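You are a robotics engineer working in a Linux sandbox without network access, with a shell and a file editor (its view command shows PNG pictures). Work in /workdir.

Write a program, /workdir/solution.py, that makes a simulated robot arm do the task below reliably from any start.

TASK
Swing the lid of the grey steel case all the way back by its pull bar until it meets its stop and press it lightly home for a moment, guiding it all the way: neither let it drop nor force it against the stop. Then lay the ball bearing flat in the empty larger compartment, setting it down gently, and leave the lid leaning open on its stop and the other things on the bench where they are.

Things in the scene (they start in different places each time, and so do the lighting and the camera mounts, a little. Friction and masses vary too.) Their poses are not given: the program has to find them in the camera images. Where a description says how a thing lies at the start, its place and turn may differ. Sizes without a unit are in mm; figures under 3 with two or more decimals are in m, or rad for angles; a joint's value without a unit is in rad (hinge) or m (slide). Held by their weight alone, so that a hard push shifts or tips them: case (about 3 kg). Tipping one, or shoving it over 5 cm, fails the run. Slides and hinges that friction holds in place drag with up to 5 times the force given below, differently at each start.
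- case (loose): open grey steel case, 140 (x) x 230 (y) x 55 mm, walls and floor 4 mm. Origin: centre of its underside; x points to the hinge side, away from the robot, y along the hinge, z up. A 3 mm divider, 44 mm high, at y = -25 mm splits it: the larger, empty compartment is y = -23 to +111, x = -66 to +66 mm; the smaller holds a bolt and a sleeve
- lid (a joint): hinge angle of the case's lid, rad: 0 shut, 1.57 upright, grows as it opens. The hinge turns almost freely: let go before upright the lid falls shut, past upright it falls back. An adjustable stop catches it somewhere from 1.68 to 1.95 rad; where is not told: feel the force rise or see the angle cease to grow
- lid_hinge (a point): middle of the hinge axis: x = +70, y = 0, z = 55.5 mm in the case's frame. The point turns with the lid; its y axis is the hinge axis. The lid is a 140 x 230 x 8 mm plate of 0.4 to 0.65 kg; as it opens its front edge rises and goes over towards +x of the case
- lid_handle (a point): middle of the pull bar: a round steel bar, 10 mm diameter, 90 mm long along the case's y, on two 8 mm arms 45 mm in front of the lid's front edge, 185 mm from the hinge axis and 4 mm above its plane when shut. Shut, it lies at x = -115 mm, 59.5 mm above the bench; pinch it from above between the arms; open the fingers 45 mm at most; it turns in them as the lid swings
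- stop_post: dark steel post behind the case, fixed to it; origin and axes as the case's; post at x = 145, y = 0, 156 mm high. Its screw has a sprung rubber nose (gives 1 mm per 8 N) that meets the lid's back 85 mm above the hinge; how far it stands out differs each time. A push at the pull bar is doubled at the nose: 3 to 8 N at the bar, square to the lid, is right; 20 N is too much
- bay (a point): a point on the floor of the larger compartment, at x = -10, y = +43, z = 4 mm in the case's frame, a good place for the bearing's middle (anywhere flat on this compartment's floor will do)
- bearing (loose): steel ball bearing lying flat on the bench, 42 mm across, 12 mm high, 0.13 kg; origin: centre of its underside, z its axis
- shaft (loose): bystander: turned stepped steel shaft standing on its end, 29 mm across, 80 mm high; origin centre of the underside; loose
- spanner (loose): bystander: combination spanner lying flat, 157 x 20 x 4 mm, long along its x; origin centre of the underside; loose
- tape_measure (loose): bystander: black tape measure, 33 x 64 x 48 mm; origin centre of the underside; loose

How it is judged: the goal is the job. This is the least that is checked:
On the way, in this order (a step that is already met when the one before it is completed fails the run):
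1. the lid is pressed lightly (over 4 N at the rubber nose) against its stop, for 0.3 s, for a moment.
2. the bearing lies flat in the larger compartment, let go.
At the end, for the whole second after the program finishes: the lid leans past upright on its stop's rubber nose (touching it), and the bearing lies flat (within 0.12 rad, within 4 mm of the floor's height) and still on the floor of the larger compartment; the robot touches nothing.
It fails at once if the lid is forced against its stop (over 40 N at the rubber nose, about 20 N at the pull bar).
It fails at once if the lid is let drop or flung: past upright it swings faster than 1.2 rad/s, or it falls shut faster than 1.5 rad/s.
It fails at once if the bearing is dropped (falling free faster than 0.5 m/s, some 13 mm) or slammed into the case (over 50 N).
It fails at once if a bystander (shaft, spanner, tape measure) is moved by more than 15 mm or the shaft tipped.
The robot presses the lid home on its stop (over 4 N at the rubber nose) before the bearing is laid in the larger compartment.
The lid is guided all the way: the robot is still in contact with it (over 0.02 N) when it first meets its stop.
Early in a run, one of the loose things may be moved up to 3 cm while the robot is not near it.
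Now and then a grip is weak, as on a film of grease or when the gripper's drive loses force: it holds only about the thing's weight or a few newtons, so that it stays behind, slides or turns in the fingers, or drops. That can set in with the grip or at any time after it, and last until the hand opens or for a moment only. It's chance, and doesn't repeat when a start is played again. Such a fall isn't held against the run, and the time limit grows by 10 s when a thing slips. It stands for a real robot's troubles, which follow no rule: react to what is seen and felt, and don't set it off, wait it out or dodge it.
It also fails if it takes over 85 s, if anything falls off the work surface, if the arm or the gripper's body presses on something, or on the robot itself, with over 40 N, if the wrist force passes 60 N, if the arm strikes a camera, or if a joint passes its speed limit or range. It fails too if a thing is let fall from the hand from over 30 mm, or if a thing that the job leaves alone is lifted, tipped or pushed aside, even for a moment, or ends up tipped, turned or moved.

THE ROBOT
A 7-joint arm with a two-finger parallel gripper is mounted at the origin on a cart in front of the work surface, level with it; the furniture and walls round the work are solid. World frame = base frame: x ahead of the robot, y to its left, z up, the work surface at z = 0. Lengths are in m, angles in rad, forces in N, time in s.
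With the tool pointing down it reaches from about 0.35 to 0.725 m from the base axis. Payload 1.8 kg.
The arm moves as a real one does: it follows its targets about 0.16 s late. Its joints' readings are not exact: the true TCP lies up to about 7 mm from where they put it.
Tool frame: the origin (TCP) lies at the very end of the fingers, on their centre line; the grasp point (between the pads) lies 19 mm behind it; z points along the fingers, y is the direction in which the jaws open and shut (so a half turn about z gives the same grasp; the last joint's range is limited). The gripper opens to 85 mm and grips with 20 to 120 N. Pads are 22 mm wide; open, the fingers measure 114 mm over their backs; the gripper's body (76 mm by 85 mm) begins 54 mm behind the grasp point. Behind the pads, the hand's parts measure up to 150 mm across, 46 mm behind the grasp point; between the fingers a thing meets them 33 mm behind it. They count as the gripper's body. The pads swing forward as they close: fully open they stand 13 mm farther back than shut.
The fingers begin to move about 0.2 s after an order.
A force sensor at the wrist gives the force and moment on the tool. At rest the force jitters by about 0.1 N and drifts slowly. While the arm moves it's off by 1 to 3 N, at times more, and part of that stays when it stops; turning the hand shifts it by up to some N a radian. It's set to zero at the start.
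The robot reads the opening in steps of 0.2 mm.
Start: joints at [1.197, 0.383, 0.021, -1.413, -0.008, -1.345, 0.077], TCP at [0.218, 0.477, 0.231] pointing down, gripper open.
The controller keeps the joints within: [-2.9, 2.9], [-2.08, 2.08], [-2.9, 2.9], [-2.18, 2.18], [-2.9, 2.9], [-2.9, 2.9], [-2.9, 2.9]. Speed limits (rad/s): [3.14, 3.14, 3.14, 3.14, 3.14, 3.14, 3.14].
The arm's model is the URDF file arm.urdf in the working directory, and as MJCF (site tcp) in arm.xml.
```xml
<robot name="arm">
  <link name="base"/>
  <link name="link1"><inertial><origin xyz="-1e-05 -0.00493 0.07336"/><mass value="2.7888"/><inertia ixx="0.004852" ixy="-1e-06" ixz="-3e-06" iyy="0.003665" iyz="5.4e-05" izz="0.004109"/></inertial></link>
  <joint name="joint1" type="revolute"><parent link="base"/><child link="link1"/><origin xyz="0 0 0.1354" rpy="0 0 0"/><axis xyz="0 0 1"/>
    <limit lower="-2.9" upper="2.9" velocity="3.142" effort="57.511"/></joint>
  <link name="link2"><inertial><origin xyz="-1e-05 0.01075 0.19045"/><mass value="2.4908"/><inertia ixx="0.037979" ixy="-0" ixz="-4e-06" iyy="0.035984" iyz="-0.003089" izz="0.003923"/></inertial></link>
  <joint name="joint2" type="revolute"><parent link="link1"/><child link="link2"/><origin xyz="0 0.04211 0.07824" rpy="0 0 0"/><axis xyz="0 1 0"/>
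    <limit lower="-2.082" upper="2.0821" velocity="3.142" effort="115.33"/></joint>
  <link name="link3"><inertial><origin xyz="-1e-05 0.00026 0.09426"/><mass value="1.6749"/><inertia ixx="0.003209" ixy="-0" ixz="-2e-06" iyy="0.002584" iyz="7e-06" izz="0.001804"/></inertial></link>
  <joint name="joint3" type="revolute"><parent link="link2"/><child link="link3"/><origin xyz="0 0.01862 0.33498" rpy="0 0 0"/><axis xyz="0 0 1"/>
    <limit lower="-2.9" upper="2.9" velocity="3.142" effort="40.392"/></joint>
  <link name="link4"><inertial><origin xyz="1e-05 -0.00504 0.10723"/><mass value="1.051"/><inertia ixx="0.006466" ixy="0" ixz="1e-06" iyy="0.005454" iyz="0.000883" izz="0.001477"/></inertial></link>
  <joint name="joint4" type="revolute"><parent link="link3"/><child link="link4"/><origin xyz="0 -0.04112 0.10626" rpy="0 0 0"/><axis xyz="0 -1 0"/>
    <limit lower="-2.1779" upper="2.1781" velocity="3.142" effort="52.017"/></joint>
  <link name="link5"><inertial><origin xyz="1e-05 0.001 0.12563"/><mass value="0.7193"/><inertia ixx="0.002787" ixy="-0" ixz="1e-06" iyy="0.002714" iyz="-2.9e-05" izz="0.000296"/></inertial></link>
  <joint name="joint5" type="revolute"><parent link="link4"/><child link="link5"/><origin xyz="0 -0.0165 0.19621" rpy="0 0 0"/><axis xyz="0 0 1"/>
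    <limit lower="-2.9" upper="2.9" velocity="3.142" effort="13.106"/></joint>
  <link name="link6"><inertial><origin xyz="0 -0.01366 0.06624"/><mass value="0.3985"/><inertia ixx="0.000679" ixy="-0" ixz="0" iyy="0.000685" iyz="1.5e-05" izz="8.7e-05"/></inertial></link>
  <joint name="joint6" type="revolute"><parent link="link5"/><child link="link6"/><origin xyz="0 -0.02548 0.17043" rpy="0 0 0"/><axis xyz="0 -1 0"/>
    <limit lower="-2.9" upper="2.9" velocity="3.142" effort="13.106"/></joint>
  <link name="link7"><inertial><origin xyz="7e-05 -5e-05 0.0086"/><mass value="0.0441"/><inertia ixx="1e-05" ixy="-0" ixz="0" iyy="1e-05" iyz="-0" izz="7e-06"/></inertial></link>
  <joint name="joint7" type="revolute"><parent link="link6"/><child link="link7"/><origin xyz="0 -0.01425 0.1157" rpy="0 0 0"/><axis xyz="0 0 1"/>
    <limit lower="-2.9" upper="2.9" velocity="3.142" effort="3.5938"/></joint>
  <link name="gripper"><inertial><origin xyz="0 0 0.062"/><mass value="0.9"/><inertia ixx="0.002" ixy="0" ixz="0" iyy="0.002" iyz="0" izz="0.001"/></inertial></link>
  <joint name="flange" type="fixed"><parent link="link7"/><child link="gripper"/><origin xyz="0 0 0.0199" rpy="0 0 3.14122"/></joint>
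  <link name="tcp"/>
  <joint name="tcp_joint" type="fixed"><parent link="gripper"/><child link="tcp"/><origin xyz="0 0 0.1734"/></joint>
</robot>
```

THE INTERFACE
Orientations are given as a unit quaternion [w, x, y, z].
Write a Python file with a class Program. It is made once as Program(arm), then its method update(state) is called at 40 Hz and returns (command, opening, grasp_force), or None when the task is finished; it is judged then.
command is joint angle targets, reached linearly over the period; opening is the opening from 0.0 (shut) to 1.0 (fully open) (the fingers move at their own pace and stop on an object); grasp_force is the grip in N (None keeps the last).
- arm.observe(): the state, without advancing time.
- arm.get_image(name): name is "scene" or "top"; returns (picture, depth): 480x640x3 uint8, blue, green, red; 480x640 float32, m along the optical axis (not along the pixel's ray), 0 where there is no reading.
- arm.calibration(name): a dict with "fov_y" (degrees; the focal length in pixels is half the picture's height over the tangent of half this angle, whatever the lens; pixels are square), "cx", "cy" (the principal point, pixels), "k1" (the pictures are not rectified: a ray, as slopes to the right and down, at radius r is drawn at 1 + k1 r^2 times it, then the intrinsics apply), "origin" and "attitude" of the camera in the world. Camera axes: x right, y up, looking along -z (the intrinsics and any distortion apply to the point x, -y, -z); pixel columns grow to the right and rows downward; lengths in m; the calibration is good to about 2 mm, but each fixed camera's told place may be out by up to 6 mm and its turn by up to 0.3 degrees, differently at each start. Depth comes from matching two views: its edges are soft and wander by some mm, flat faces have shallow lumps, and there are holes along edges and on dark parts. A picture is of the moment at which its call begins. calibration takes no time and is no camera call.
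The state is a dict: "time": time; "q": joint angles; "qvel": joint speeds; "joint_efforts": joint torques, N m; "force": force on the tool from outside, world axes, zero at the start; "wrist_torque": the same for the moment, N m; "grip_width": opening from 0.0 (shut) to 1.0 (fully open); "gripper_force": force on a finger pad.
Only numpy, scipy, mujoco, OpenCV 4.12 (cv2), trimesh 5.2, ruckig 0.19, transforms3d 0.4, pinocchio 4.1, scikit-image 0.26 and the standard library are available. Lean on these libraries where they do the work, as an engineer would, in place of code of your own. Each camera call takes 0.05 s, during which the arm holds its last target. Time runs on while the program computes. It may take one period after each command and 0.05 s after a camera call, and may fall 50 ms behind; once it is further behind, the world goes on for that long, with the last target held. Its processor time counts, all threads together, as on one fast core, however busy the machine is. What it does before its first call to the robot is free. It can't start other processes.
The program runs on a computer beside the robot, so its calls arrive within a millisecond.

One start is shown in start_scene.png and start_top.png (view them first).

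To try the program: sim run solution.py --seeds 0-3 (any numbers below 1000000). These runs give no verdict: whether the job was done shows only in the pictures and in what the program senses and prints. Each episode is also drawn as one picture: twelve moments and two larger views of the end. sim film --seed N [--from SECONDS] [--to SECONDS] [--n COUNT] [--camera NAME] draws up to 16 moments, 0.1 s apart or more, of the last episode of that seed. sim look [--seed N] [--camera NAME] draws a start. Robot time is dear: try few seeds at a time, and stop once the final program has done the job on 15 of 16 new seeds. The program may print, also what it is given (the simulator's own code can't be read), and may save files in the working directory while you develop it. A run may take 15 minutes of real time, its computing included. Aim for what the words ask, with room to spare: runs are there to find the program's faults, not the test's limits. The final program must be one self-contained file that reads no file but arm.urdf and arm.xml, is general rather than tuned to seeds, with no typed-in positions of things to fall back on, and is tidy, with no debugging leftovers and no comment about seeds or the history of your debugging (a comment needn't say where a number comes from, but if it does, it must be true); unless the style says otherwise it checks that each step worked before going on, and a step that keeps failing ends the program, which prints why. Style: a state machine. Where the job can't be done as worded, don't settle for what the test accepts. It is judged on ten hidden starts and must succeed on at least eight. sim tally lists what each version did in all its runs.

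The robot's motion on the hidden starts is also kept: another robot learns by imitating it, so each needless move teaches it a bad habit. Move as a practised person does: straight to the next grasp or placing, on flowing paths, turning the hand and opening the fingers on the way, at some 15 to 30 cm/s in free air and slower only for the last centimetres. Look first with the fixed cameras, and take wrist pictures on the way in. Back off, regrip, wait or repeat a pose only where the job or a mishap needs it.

View /workdir/start_scene.png

View /workdir/start_top.png

```bash
cd /workdir; ls -la; cat arm.xml; sim --help; sim run --help; nproc
```

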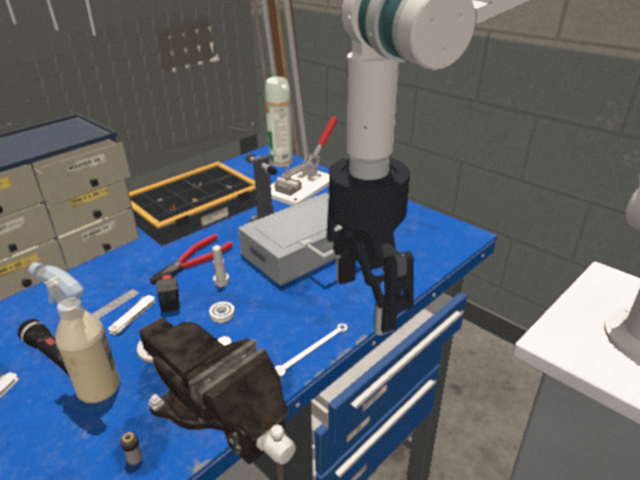

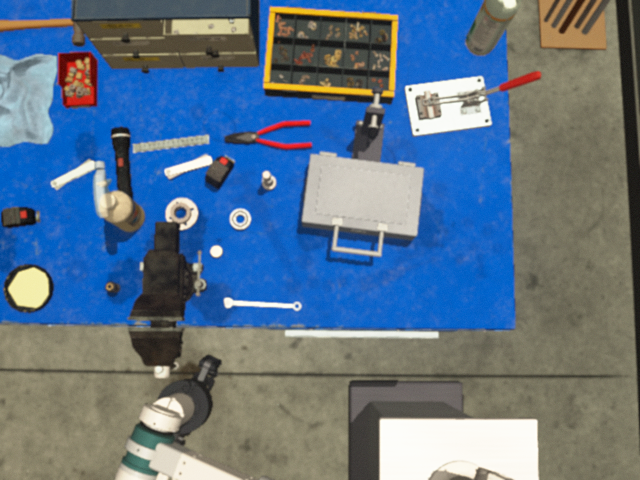

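```text
total 984
drwxr-xr-x  3 agent agent   4096 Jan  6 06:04 .
drwxr-xr-x 23 root  root    4096 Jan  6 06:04 ..
-rw-r--r--  1 agent agent   3451 Jan  1  1970 arm.urdf
-rw-r--r--  1 agent agent   2390 Jan  1  1970 arm.xml
drwxr-xr-x  2 agent agent   4096 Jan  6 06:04 pics
-rw-r--r--  1 agent agent 500043 Jan  1  1970 start_scene.png
-rw-r--r--  1 agent agent 481161 Jan  1  1970 start_top.png
<mujoco model="arm">
  <compiler angle="radian" eulerseq="XYZ"/>
  <worldbody>
    <body name="link1" pos="0 0 0.1354" euler="0 0 0">
      <joint name="joint1" axis="0 0 1" range="-2.9 2.9" armature="0.254"/>
      <inertial pos="-1e-05 -0.00493 0.07336" mass="2.7888" fullinertia="0.004852 0.003665 0.004109 -1e-06 -3e-06 5.4e-05"/>
      <body name="link2" pos="0 0.04211 0.07824" euler="0 0 0">
        <joint name="joint2" axis="0 1 0" range="-2.082 2.0821" armature="0.477"/>
        <inertial pos="-1e-05 0.01075 0.19045" mass="2.4908" fullinertia="0.037979 0.035984 0.003923 -0 -4e-06 -0.003089"/>
        <body name="link3" pos="0 0.01862 0.33498" euler="0 0 0">
          <joint name="joint3" axis="0 0 1" range="-2.9 2.9" armature="0.111"/>
          <inertial pos="-1e-05 0.00026 0.09426" mass="1.6749" fullinertia="0.003209 0.002584 0.001804 -0 -2e-06 7e-06"/>
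          <body name="link4" pos="0 -0.04112 0.10626" euler="0 0 0">
            <joint name="joint4" axis="0 -1 0" range="-2.1779 2.1781" armature="0.12"/>
            <inertial pos="1e-05 -0.00504 0.10723" mass="1.051" fullinertia="0.006466 0.005454 0.001477 0 1e-06 0.000883"/>
            <body name="link5" pos="0 -0.0165 0.19621" euler="0 0 0">
              <joint name="joint5" axis="0 0 1" range="-2.9 2.9" armature="0.0252"/>
              <inertial pos="1e-05 0.001 0.12563" mass="0.7193" fullinertia="0.002787 0.002714 0.000296 -0 1e-06 -2.9e-05"/>
              <body name="link6" pos="0 -0.02548 0.17043" euler="0 0 0">
                <joint name="joint6" axis="0 -1 0" range="-2.9 2.9" armature="0.0246"/>
                <inertial pos="0 -0.01366 0.06624" mass="0.3985" fullinertia="0.000679 0.000685 8.7e-05 -0 0 1.5e-05"/>
                <body name="link7" pos="0 -0.01425 0.1157" euler="0 0 0">
                  <joint name="joint7" axis="0 0 1" range="-2.9 2.9" armature="0.00252"/>
                  <inertial pos="7e-05 -5e-05 0.0086" mass="0.0441" fullinertia="1e-05 1e-05 7e-06 -0 0 -0"/>
                  <body name="gripper" pos="0 0 0.0199" euler="0 0 3.14122">
                    <inertial pos="0 0 0.062" mass="0.9" diaginertia="0.002 0.002 0.001"/>
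                    <site name="tcp" pos="0 0 0.1734"/>
                  </body>
                </body>
              </body>
            </body>
          </body>
        </body>
      </body>
    </body>
  </worldbody>
</mujoco>usage: sim [-h] {run,look,film,tally} ...

positional arguments:
  {run,look,film,tally}

options:
  -h, --help            show this help message and exit
usage: sim run [-h] [--seeds SEEDS] [--film] program

positional arguments:
  program

options:
  -h, --help     show this help message and exit
  --seeds SEEDS
  --film
4
```

```bash
cd /workdir; sim look --help; sim film --help; for s in 1 2 3 4 5 6; do sim look --seed $s --camera top; done; ls pics
```

```text
usage: sim look [-h] [--seed SEED] [--camera CAMERA]

options:
  -h, --help       show this help message and exit
  --seed SEED
  --camera CAMERA
usage: sim film [-h] [--seed SEED] [--from START] [--to STOP] [--n N]
                [--camera CAMERA]

options:
  -h, --help       show this help message and exit
  --seed SEED
  --from START
  --to STOP
  --n N
  --camera CAMERA
picture: /workdir/pics/look_1.png
picture: /workdir/pics/look_2.png
picture: /workdir/pics/look_3.png
picture: /workdir/pics/look_4.png
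picture: /workdir/pics/look_5.png
picture: /workdir/pics/look_6.png
look_1.png
look_2.png
look_3.png
look_4.png
look_5.png
look_6.png
```

```bash
cd /workdir; python -c "
import cv2,numpy as np
im=[cv2.imread(f'pics/look_{i}.png') for i in range(1,7)]
print(im[0].shape)
cv2.imwrite('pics/m.png',np.vstack([np.hstack(im[i:i+2]) for i in (0,2,4)]))"
cat > grab.py <<'E'
import numpy as np, pickle, time, os
class Program:
    def __init__(s, arm):
        s.arm=arm
    def update(s, st):
        d={'st':st}
        for n in ('top','scene'):
            d[n]=[s.arm.get_image(n) for _ in range(3)]
            d[n+'_cal']=s.arm.calibration(n)
        os.makedirs('data',exist_ok=True)
        k=len(os.listdir('data'))
        pickle.dump(d,open(f'data/{time.time():.3f}.pkl','wb'))
        print(st,d['top_cal'],d['scene_cal'])
        return None
E
```

View /workdir/pics/m.png

```text
(480, 640, 3)
```

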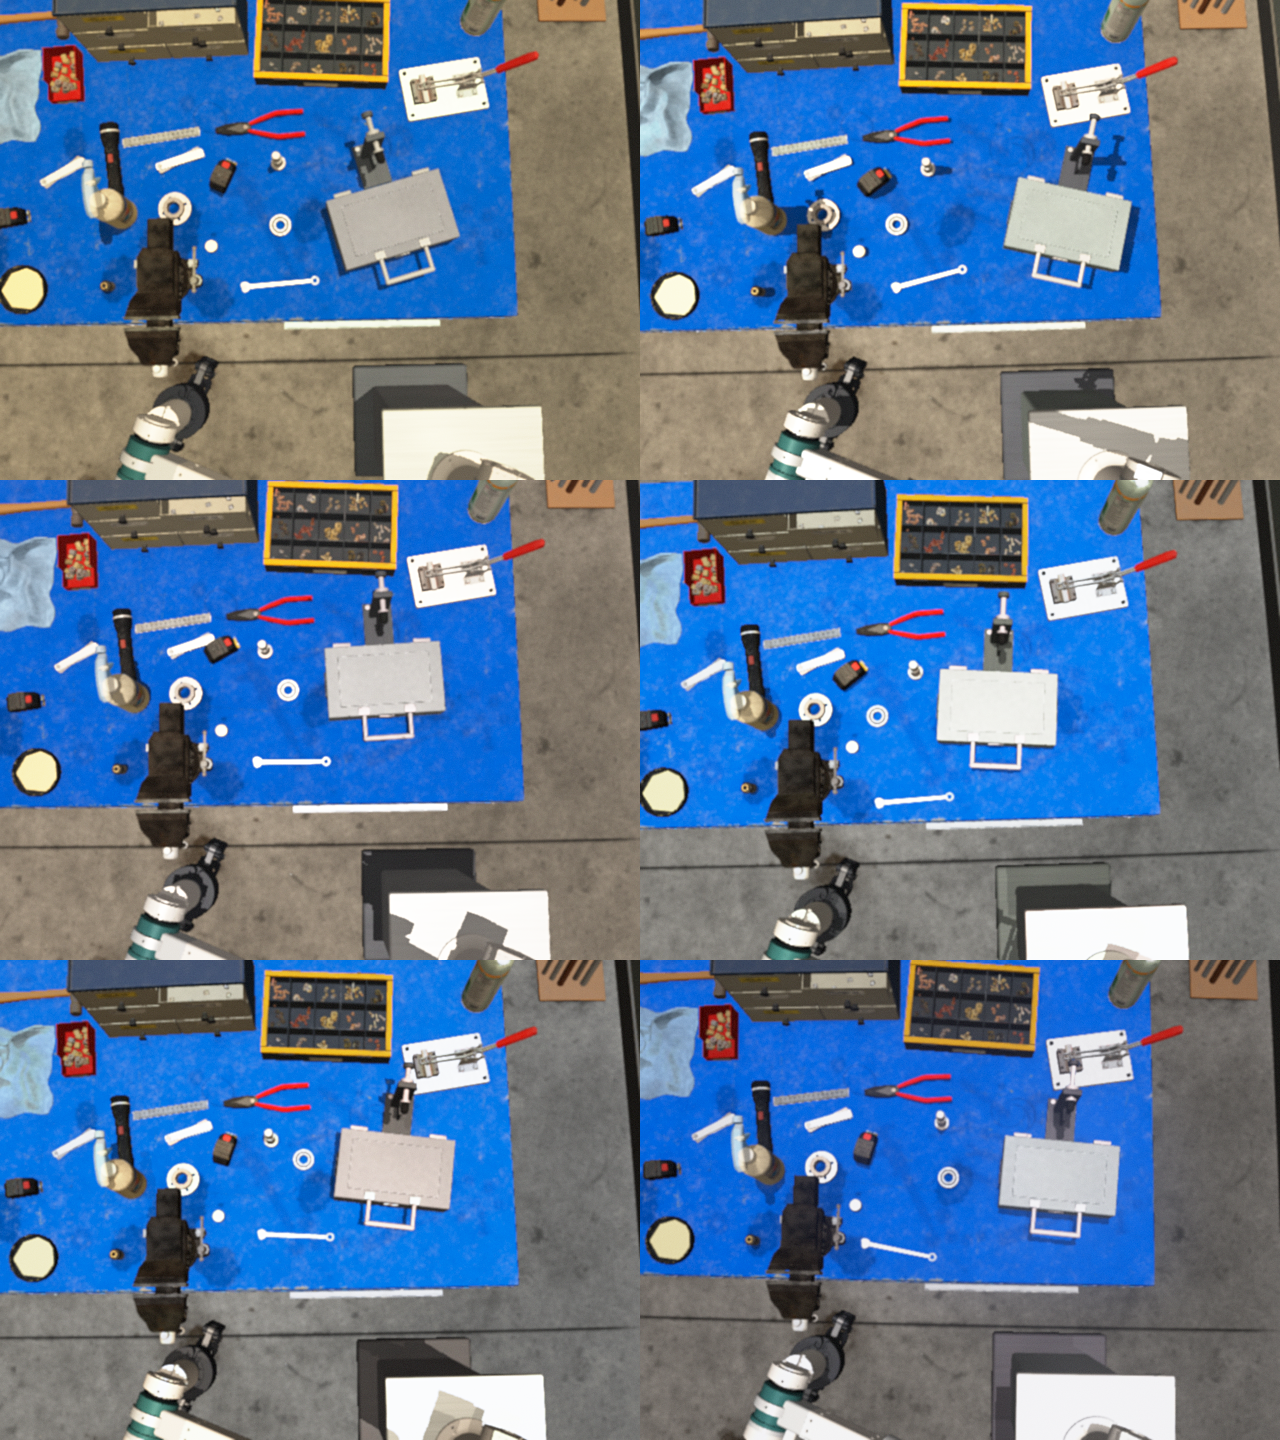

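```bash
cd /workdir; time sim run grab.py --seeds 0-5; ls data pics
```

```text
seed 0: ran (1.6 s)
  peaks (forces smoothed over 0.04 s; joint_speed as a share of its limit): {'wrist_N': 0.08, 'joint_speed': 0.0}
  printed:
    {'time': 0.0, 'q': array([ 1.19727117e+00,  3.83320896e-01,  2.57892424e-02, -1.41728894e+00,
           -1.34821594e-03, -1.34228476e+00,  7.29286635e-02]), 'qvel': array([-0.00214203, -0.0010901 , -0.00163582,  0.00032584, -0.00476131,
            0.00361904,  0.00037755]), 'joint_efforts': array([ -0.18150001, -22.39696121,  -0.85829276,   7.33772941,
            -0.39980364,  -0.1258403 ,   0.04928446]), 'force': array([0., 0., 0.]), 'wrist_torque': array([-0.00364884, -0.00236021, -0.00548844]), 'gripper_force': 0.0, 'grip_width': 0.9989461358313818} {'fov_y': 38.90211127327629, 'cx': 324.87933473977665, 'cy': 233.96246499466048, 'k1': -0.0586741913890677, 'origin': array([0.35369496, 0.29293822, 1.36984138]), 'attitude': array([ 0.70657966,  0.04546277, -0.04673444, -0.70462345])} {'fov_y': 49.33506551224908, 'cx': 306.2501640553652, 'cy': 245.03514404282805, 'k1': 0.04648104350640979, 'origin': array([-0.07950854,  0.82217898,  0.6062354 ]), 'attitude': array([-0.32982332, -0.18681262,  0.42964206,  0.81958851])}
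seed 1: ran (1.6 s)
  peaks (forces smoothed over 0.04 s; joint_speed as a share of its limit): {'wrist_N': 0.08, 'joint_speed': 0.0}
  printed:
    {'time': 0.0, 'q': array([ 1.19728336e+00,  3.83332069e-01,  2.57722408e-02, -1.41730107e+00,
           -1.34477210e-03, -1.34225252e+00,  7.29045668e-02]), 'qvel': array([-0.00179342, -0.00020477,  0.00291238,  0.00238816, -0.00446207,
            0.00180952,  0.00106053]), 'joint_efforts': array([ -0.17431897, -22.34352748,  -0.8326052 ,   7.40133631,
            -0.35220553,  -0.10531799,   0.04844783]), 'force': array([0., 0., 0.]), 'wrist_torque': array([ 0.00541605, -0.01239167,  0.0036662 ]), 'gripper_force': 0.0, 'grip_width': 0.9989461358313818} {'fov_y': 38.90211127327629, 'cx': 324.87933473977665, 'cy': 233.96246499466048, 'k1': -0.0586741913890677, 'origin': array([0.35347119, 0.28224762, 1.36535762]), 'attitude': array([-0.69938206, -0.03545682,  0.03940958,  0.71277937])} {'fov_y': 49.33506551224908, 'cx': 306.2501640553652, 'cy': 245.03514404282805, 'k1': 0.04648104350640979, 'origin': array([-0.06333743,  0.84056382,  0.60890454]), 'attitude': array([-0.35287247, -0.18959565,  0.428169  ,  0.81006532])}
seed 2: ran (1.6 s)
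  peaks (forces smoothed over 0.04 s; joint_speed as a share of its limit): {'wrist_N': 0.08, 'joint_speed': 0.0}
  printed:
    {'time': 0.0, 'q': array([ 1.19729977e+00,  3.83332486e-01,  2.57800817e-02, -1.41729007e+00,
           -1.35803575e-03, -1.34224274e+00,  7.29126915e-02]), 'qvel': array([ 0.00172795,  0.00074638,  0.00176712, -0.00141211, -0.00475636,
            0.00059314,  0.00032362]), 'joint_efforts': array([-1.82463977e-01, -2.23925736e+01, -9.12466167e-01,  7.33714658e+00,
           -3.85164890e-01, -1.22213825e-01, -8.51258860e-03]), 'force': array([0., 0., 0.]), 'wrist_torque': array([ 0.00136401,  0.00711614, -0.00387572]), 'gripper_force': 0.0, 'grip_width': 0.9989461358313818} {'fov_y': 38.90211127327629, 'cx': 324.87933473977665, 'cy': 233.96246499466048, 'k1': -0.0586741913890677, 'origin': array([0.33974312, 0.27472306, 1.3942266 ]), 'attitude': array([-0.69514265, -0.04642988,  0.04311285,  0.71607419])} {'fov_y': 49.33506551224908, 'cx': 306.2501640553652, 'cy': 245.03514404282805, 'k1': 0.04648104350640979, 'origin': array([-0.08417349,  0.82187901,  0.61482756]), 'attitude': array([-0.34940381, -0.18350294,  0.42821553,  0.81294225])}
seed 3: ran (1.6 s)
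  peaks (forces smoothed over 0.04 s; joint_speed as a share of its limit): {'wrist_N': 0.08, 'joint_speed': 0.0}
  printed:
    {'time': 0.0, 'q': array([ 1.19728795e+00,  3.83330293e-01,  2.57679053e-02, -1.41729146e+00,
           -1.32836414e-03, -1.34225894e+00,  7.29165357e-02]), 'qvel': array([ 4.83577552e-04,  1.21687079e-03, -1.31959396e-04, -8.57057044e-04,
           -5.91131549e-03, -1.45050694e-03,  1.27432914e-05]), 'joint_efforts': array([ -0.12821479, -22.36975554,  -0.884569  ,   7.28834806,
            -0.38655407,  -0.09119954,   0.05959968]), 'force': array([0., 0., 0.]), 'wrist_torque': array([-0.00360461, -0.00501107, -0.00766279]), 'gripper_force': 0.0, 'grip_width': 0.9989461358313818} {'fov_y': 38.90211127327629, 'cx': 324.87933473977665, 'cy': 233.96246499466048, 'k1': -0.0586741913890677, 'origin': array([0.35499343, 0.27429694, 1.3891435 ]), 'attitude': array([-0.70148322, -0.04122938,  0.03885897,  0.71043044])} {'fov_y': 49.33506551224908, 'cx': 306.2501640553652, 'cy': 245.03514404282805, 'k1': 0.04648104350640979, 'origin': array([-0.07462051,  0.83355514,  0.61909156]), 'attitude': array([-0.36178649, -0.18127845,  0.43133637,  0.80634831])}
seed 4: ran (1.6 s)
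  peaks (forces smoothed over 0.04 s; joint_speed as a share of its limit): {'wrist_N': 0.08, 'joint_speed': 0.0}
  printed:
    {'time': 0.0, 'q': array([ 1.19728623e+00,  3.83332582e-01,  2.57766391e-02, -1.41728168e+00,
           -1.34222903e-03, -1.34225977e+00,  7.28900803e-02]), 'qvel': array([-4.47371181e-04, -1.16142773e-03, -7.55940514e-04,  8.88068294e-04,
           -4.99701290e-03, -4.77543945e-04,  6.56232124e-06]), 'joint_efforts': array([-1.63288349e-01, -2.24358178e+01, -9.04095421e-01,  7.34694570e+00,
           -4.10861745e-01, -5.18693826e-02, -2.14569075e-02]), 'force': array([0., 0., 0.]), 'wrist_torque': array([ 0.014233  , -0.01022273,  0.01528461]), 'gripper_force': 0.0, 'grip_width': 0.9989461358313818} {'fov_y': 38.90211127327629, 'cx': 324.87933473977665, 'cy': 233.96246499466048, 'k1': -0.0586741913890677, 'origin': array([0.35566127, 0.28045435, 1.36195536]), 'attitude': array([-0.69401313, -0.04443548,  0.04919889,  0.71690357])} {'fov_y': 49.33506551224908, 'cx': 306.2501640553652, 'cy': 245.03514404282805, 'k1': 0.04648104350640979, 'origin': array([-0.06813236,  0.84436479,  0.63055948]), 'attitude': array([-0.34946093, -0.1787796 ,  0.42638406,  0.81493039])}
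seed 5: ran (1.6 s)
  peaks (forces smoothed over 0.04 s; joint_speed as a share of its limit): {'wrist_N': 0.08, 'joint_speed': 0.0}
  printed:
    {'time': 0.0, 'q': array([ 1.19728886e+00,  3.83319655e-01,  2.57734692e-02, -1.41731005e+00,
           -1.33991313e-03, -1.34227509e+00,  7.28863879e-02]), 'qvel': array([-0.00092739, -0.00221597,  0.00106342,  0.00028868, -0.00486052,
           -0.00300667, -0.0013756 ]), 'joint_efforts': array([ -0.14100127, -22.44879592,  -0.85512254,   7.26375282,
            -0.42050399,  -0.13548401,   0.07108996]), 'force': array([0., 0., 0.]), 'wrist_torque': array([-0.00120285,  0.00321965,  0.00516114]), 'gripper_force': 0.0, 'grip_width': 0.9989461358313818} {'fov_y': 38.90211127327629, 'cx': 324.87933473977665, 'cy': 233.96246499466048, 'k1': -0.0586741913890677, 'origin': array([0.33008039, 0.28063888, 1.39196356]), 'attitude': array([-0.69844997, -0.04785052,  0.04979013,  0.71231939])} {'fov_y': 49.33506551224908, 'cx': 306.2501640553652, 'cy': 245.03514404282805, 'k1': 0.04648104350640979, 'origin': array([-0.07260578,  0.84983876,  0.60750237]), 'attitude': array([-0.34687157, -0.19678686,  0.44141165,  0.80381017])}
6 run
data:
1799215542.712.pkl
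1799215542.798.pkl
1799215543.392.pkl
1799215544.837.pkl
1799215547.959.pkl
1799215548.242.pkl

pics:
look_1.png
look_2.png
look_3.png
look_4.png
look_5.png
look_6.png
m.png

real	0m11.920s
user	0m0.016s
sys	0m0.008s
```

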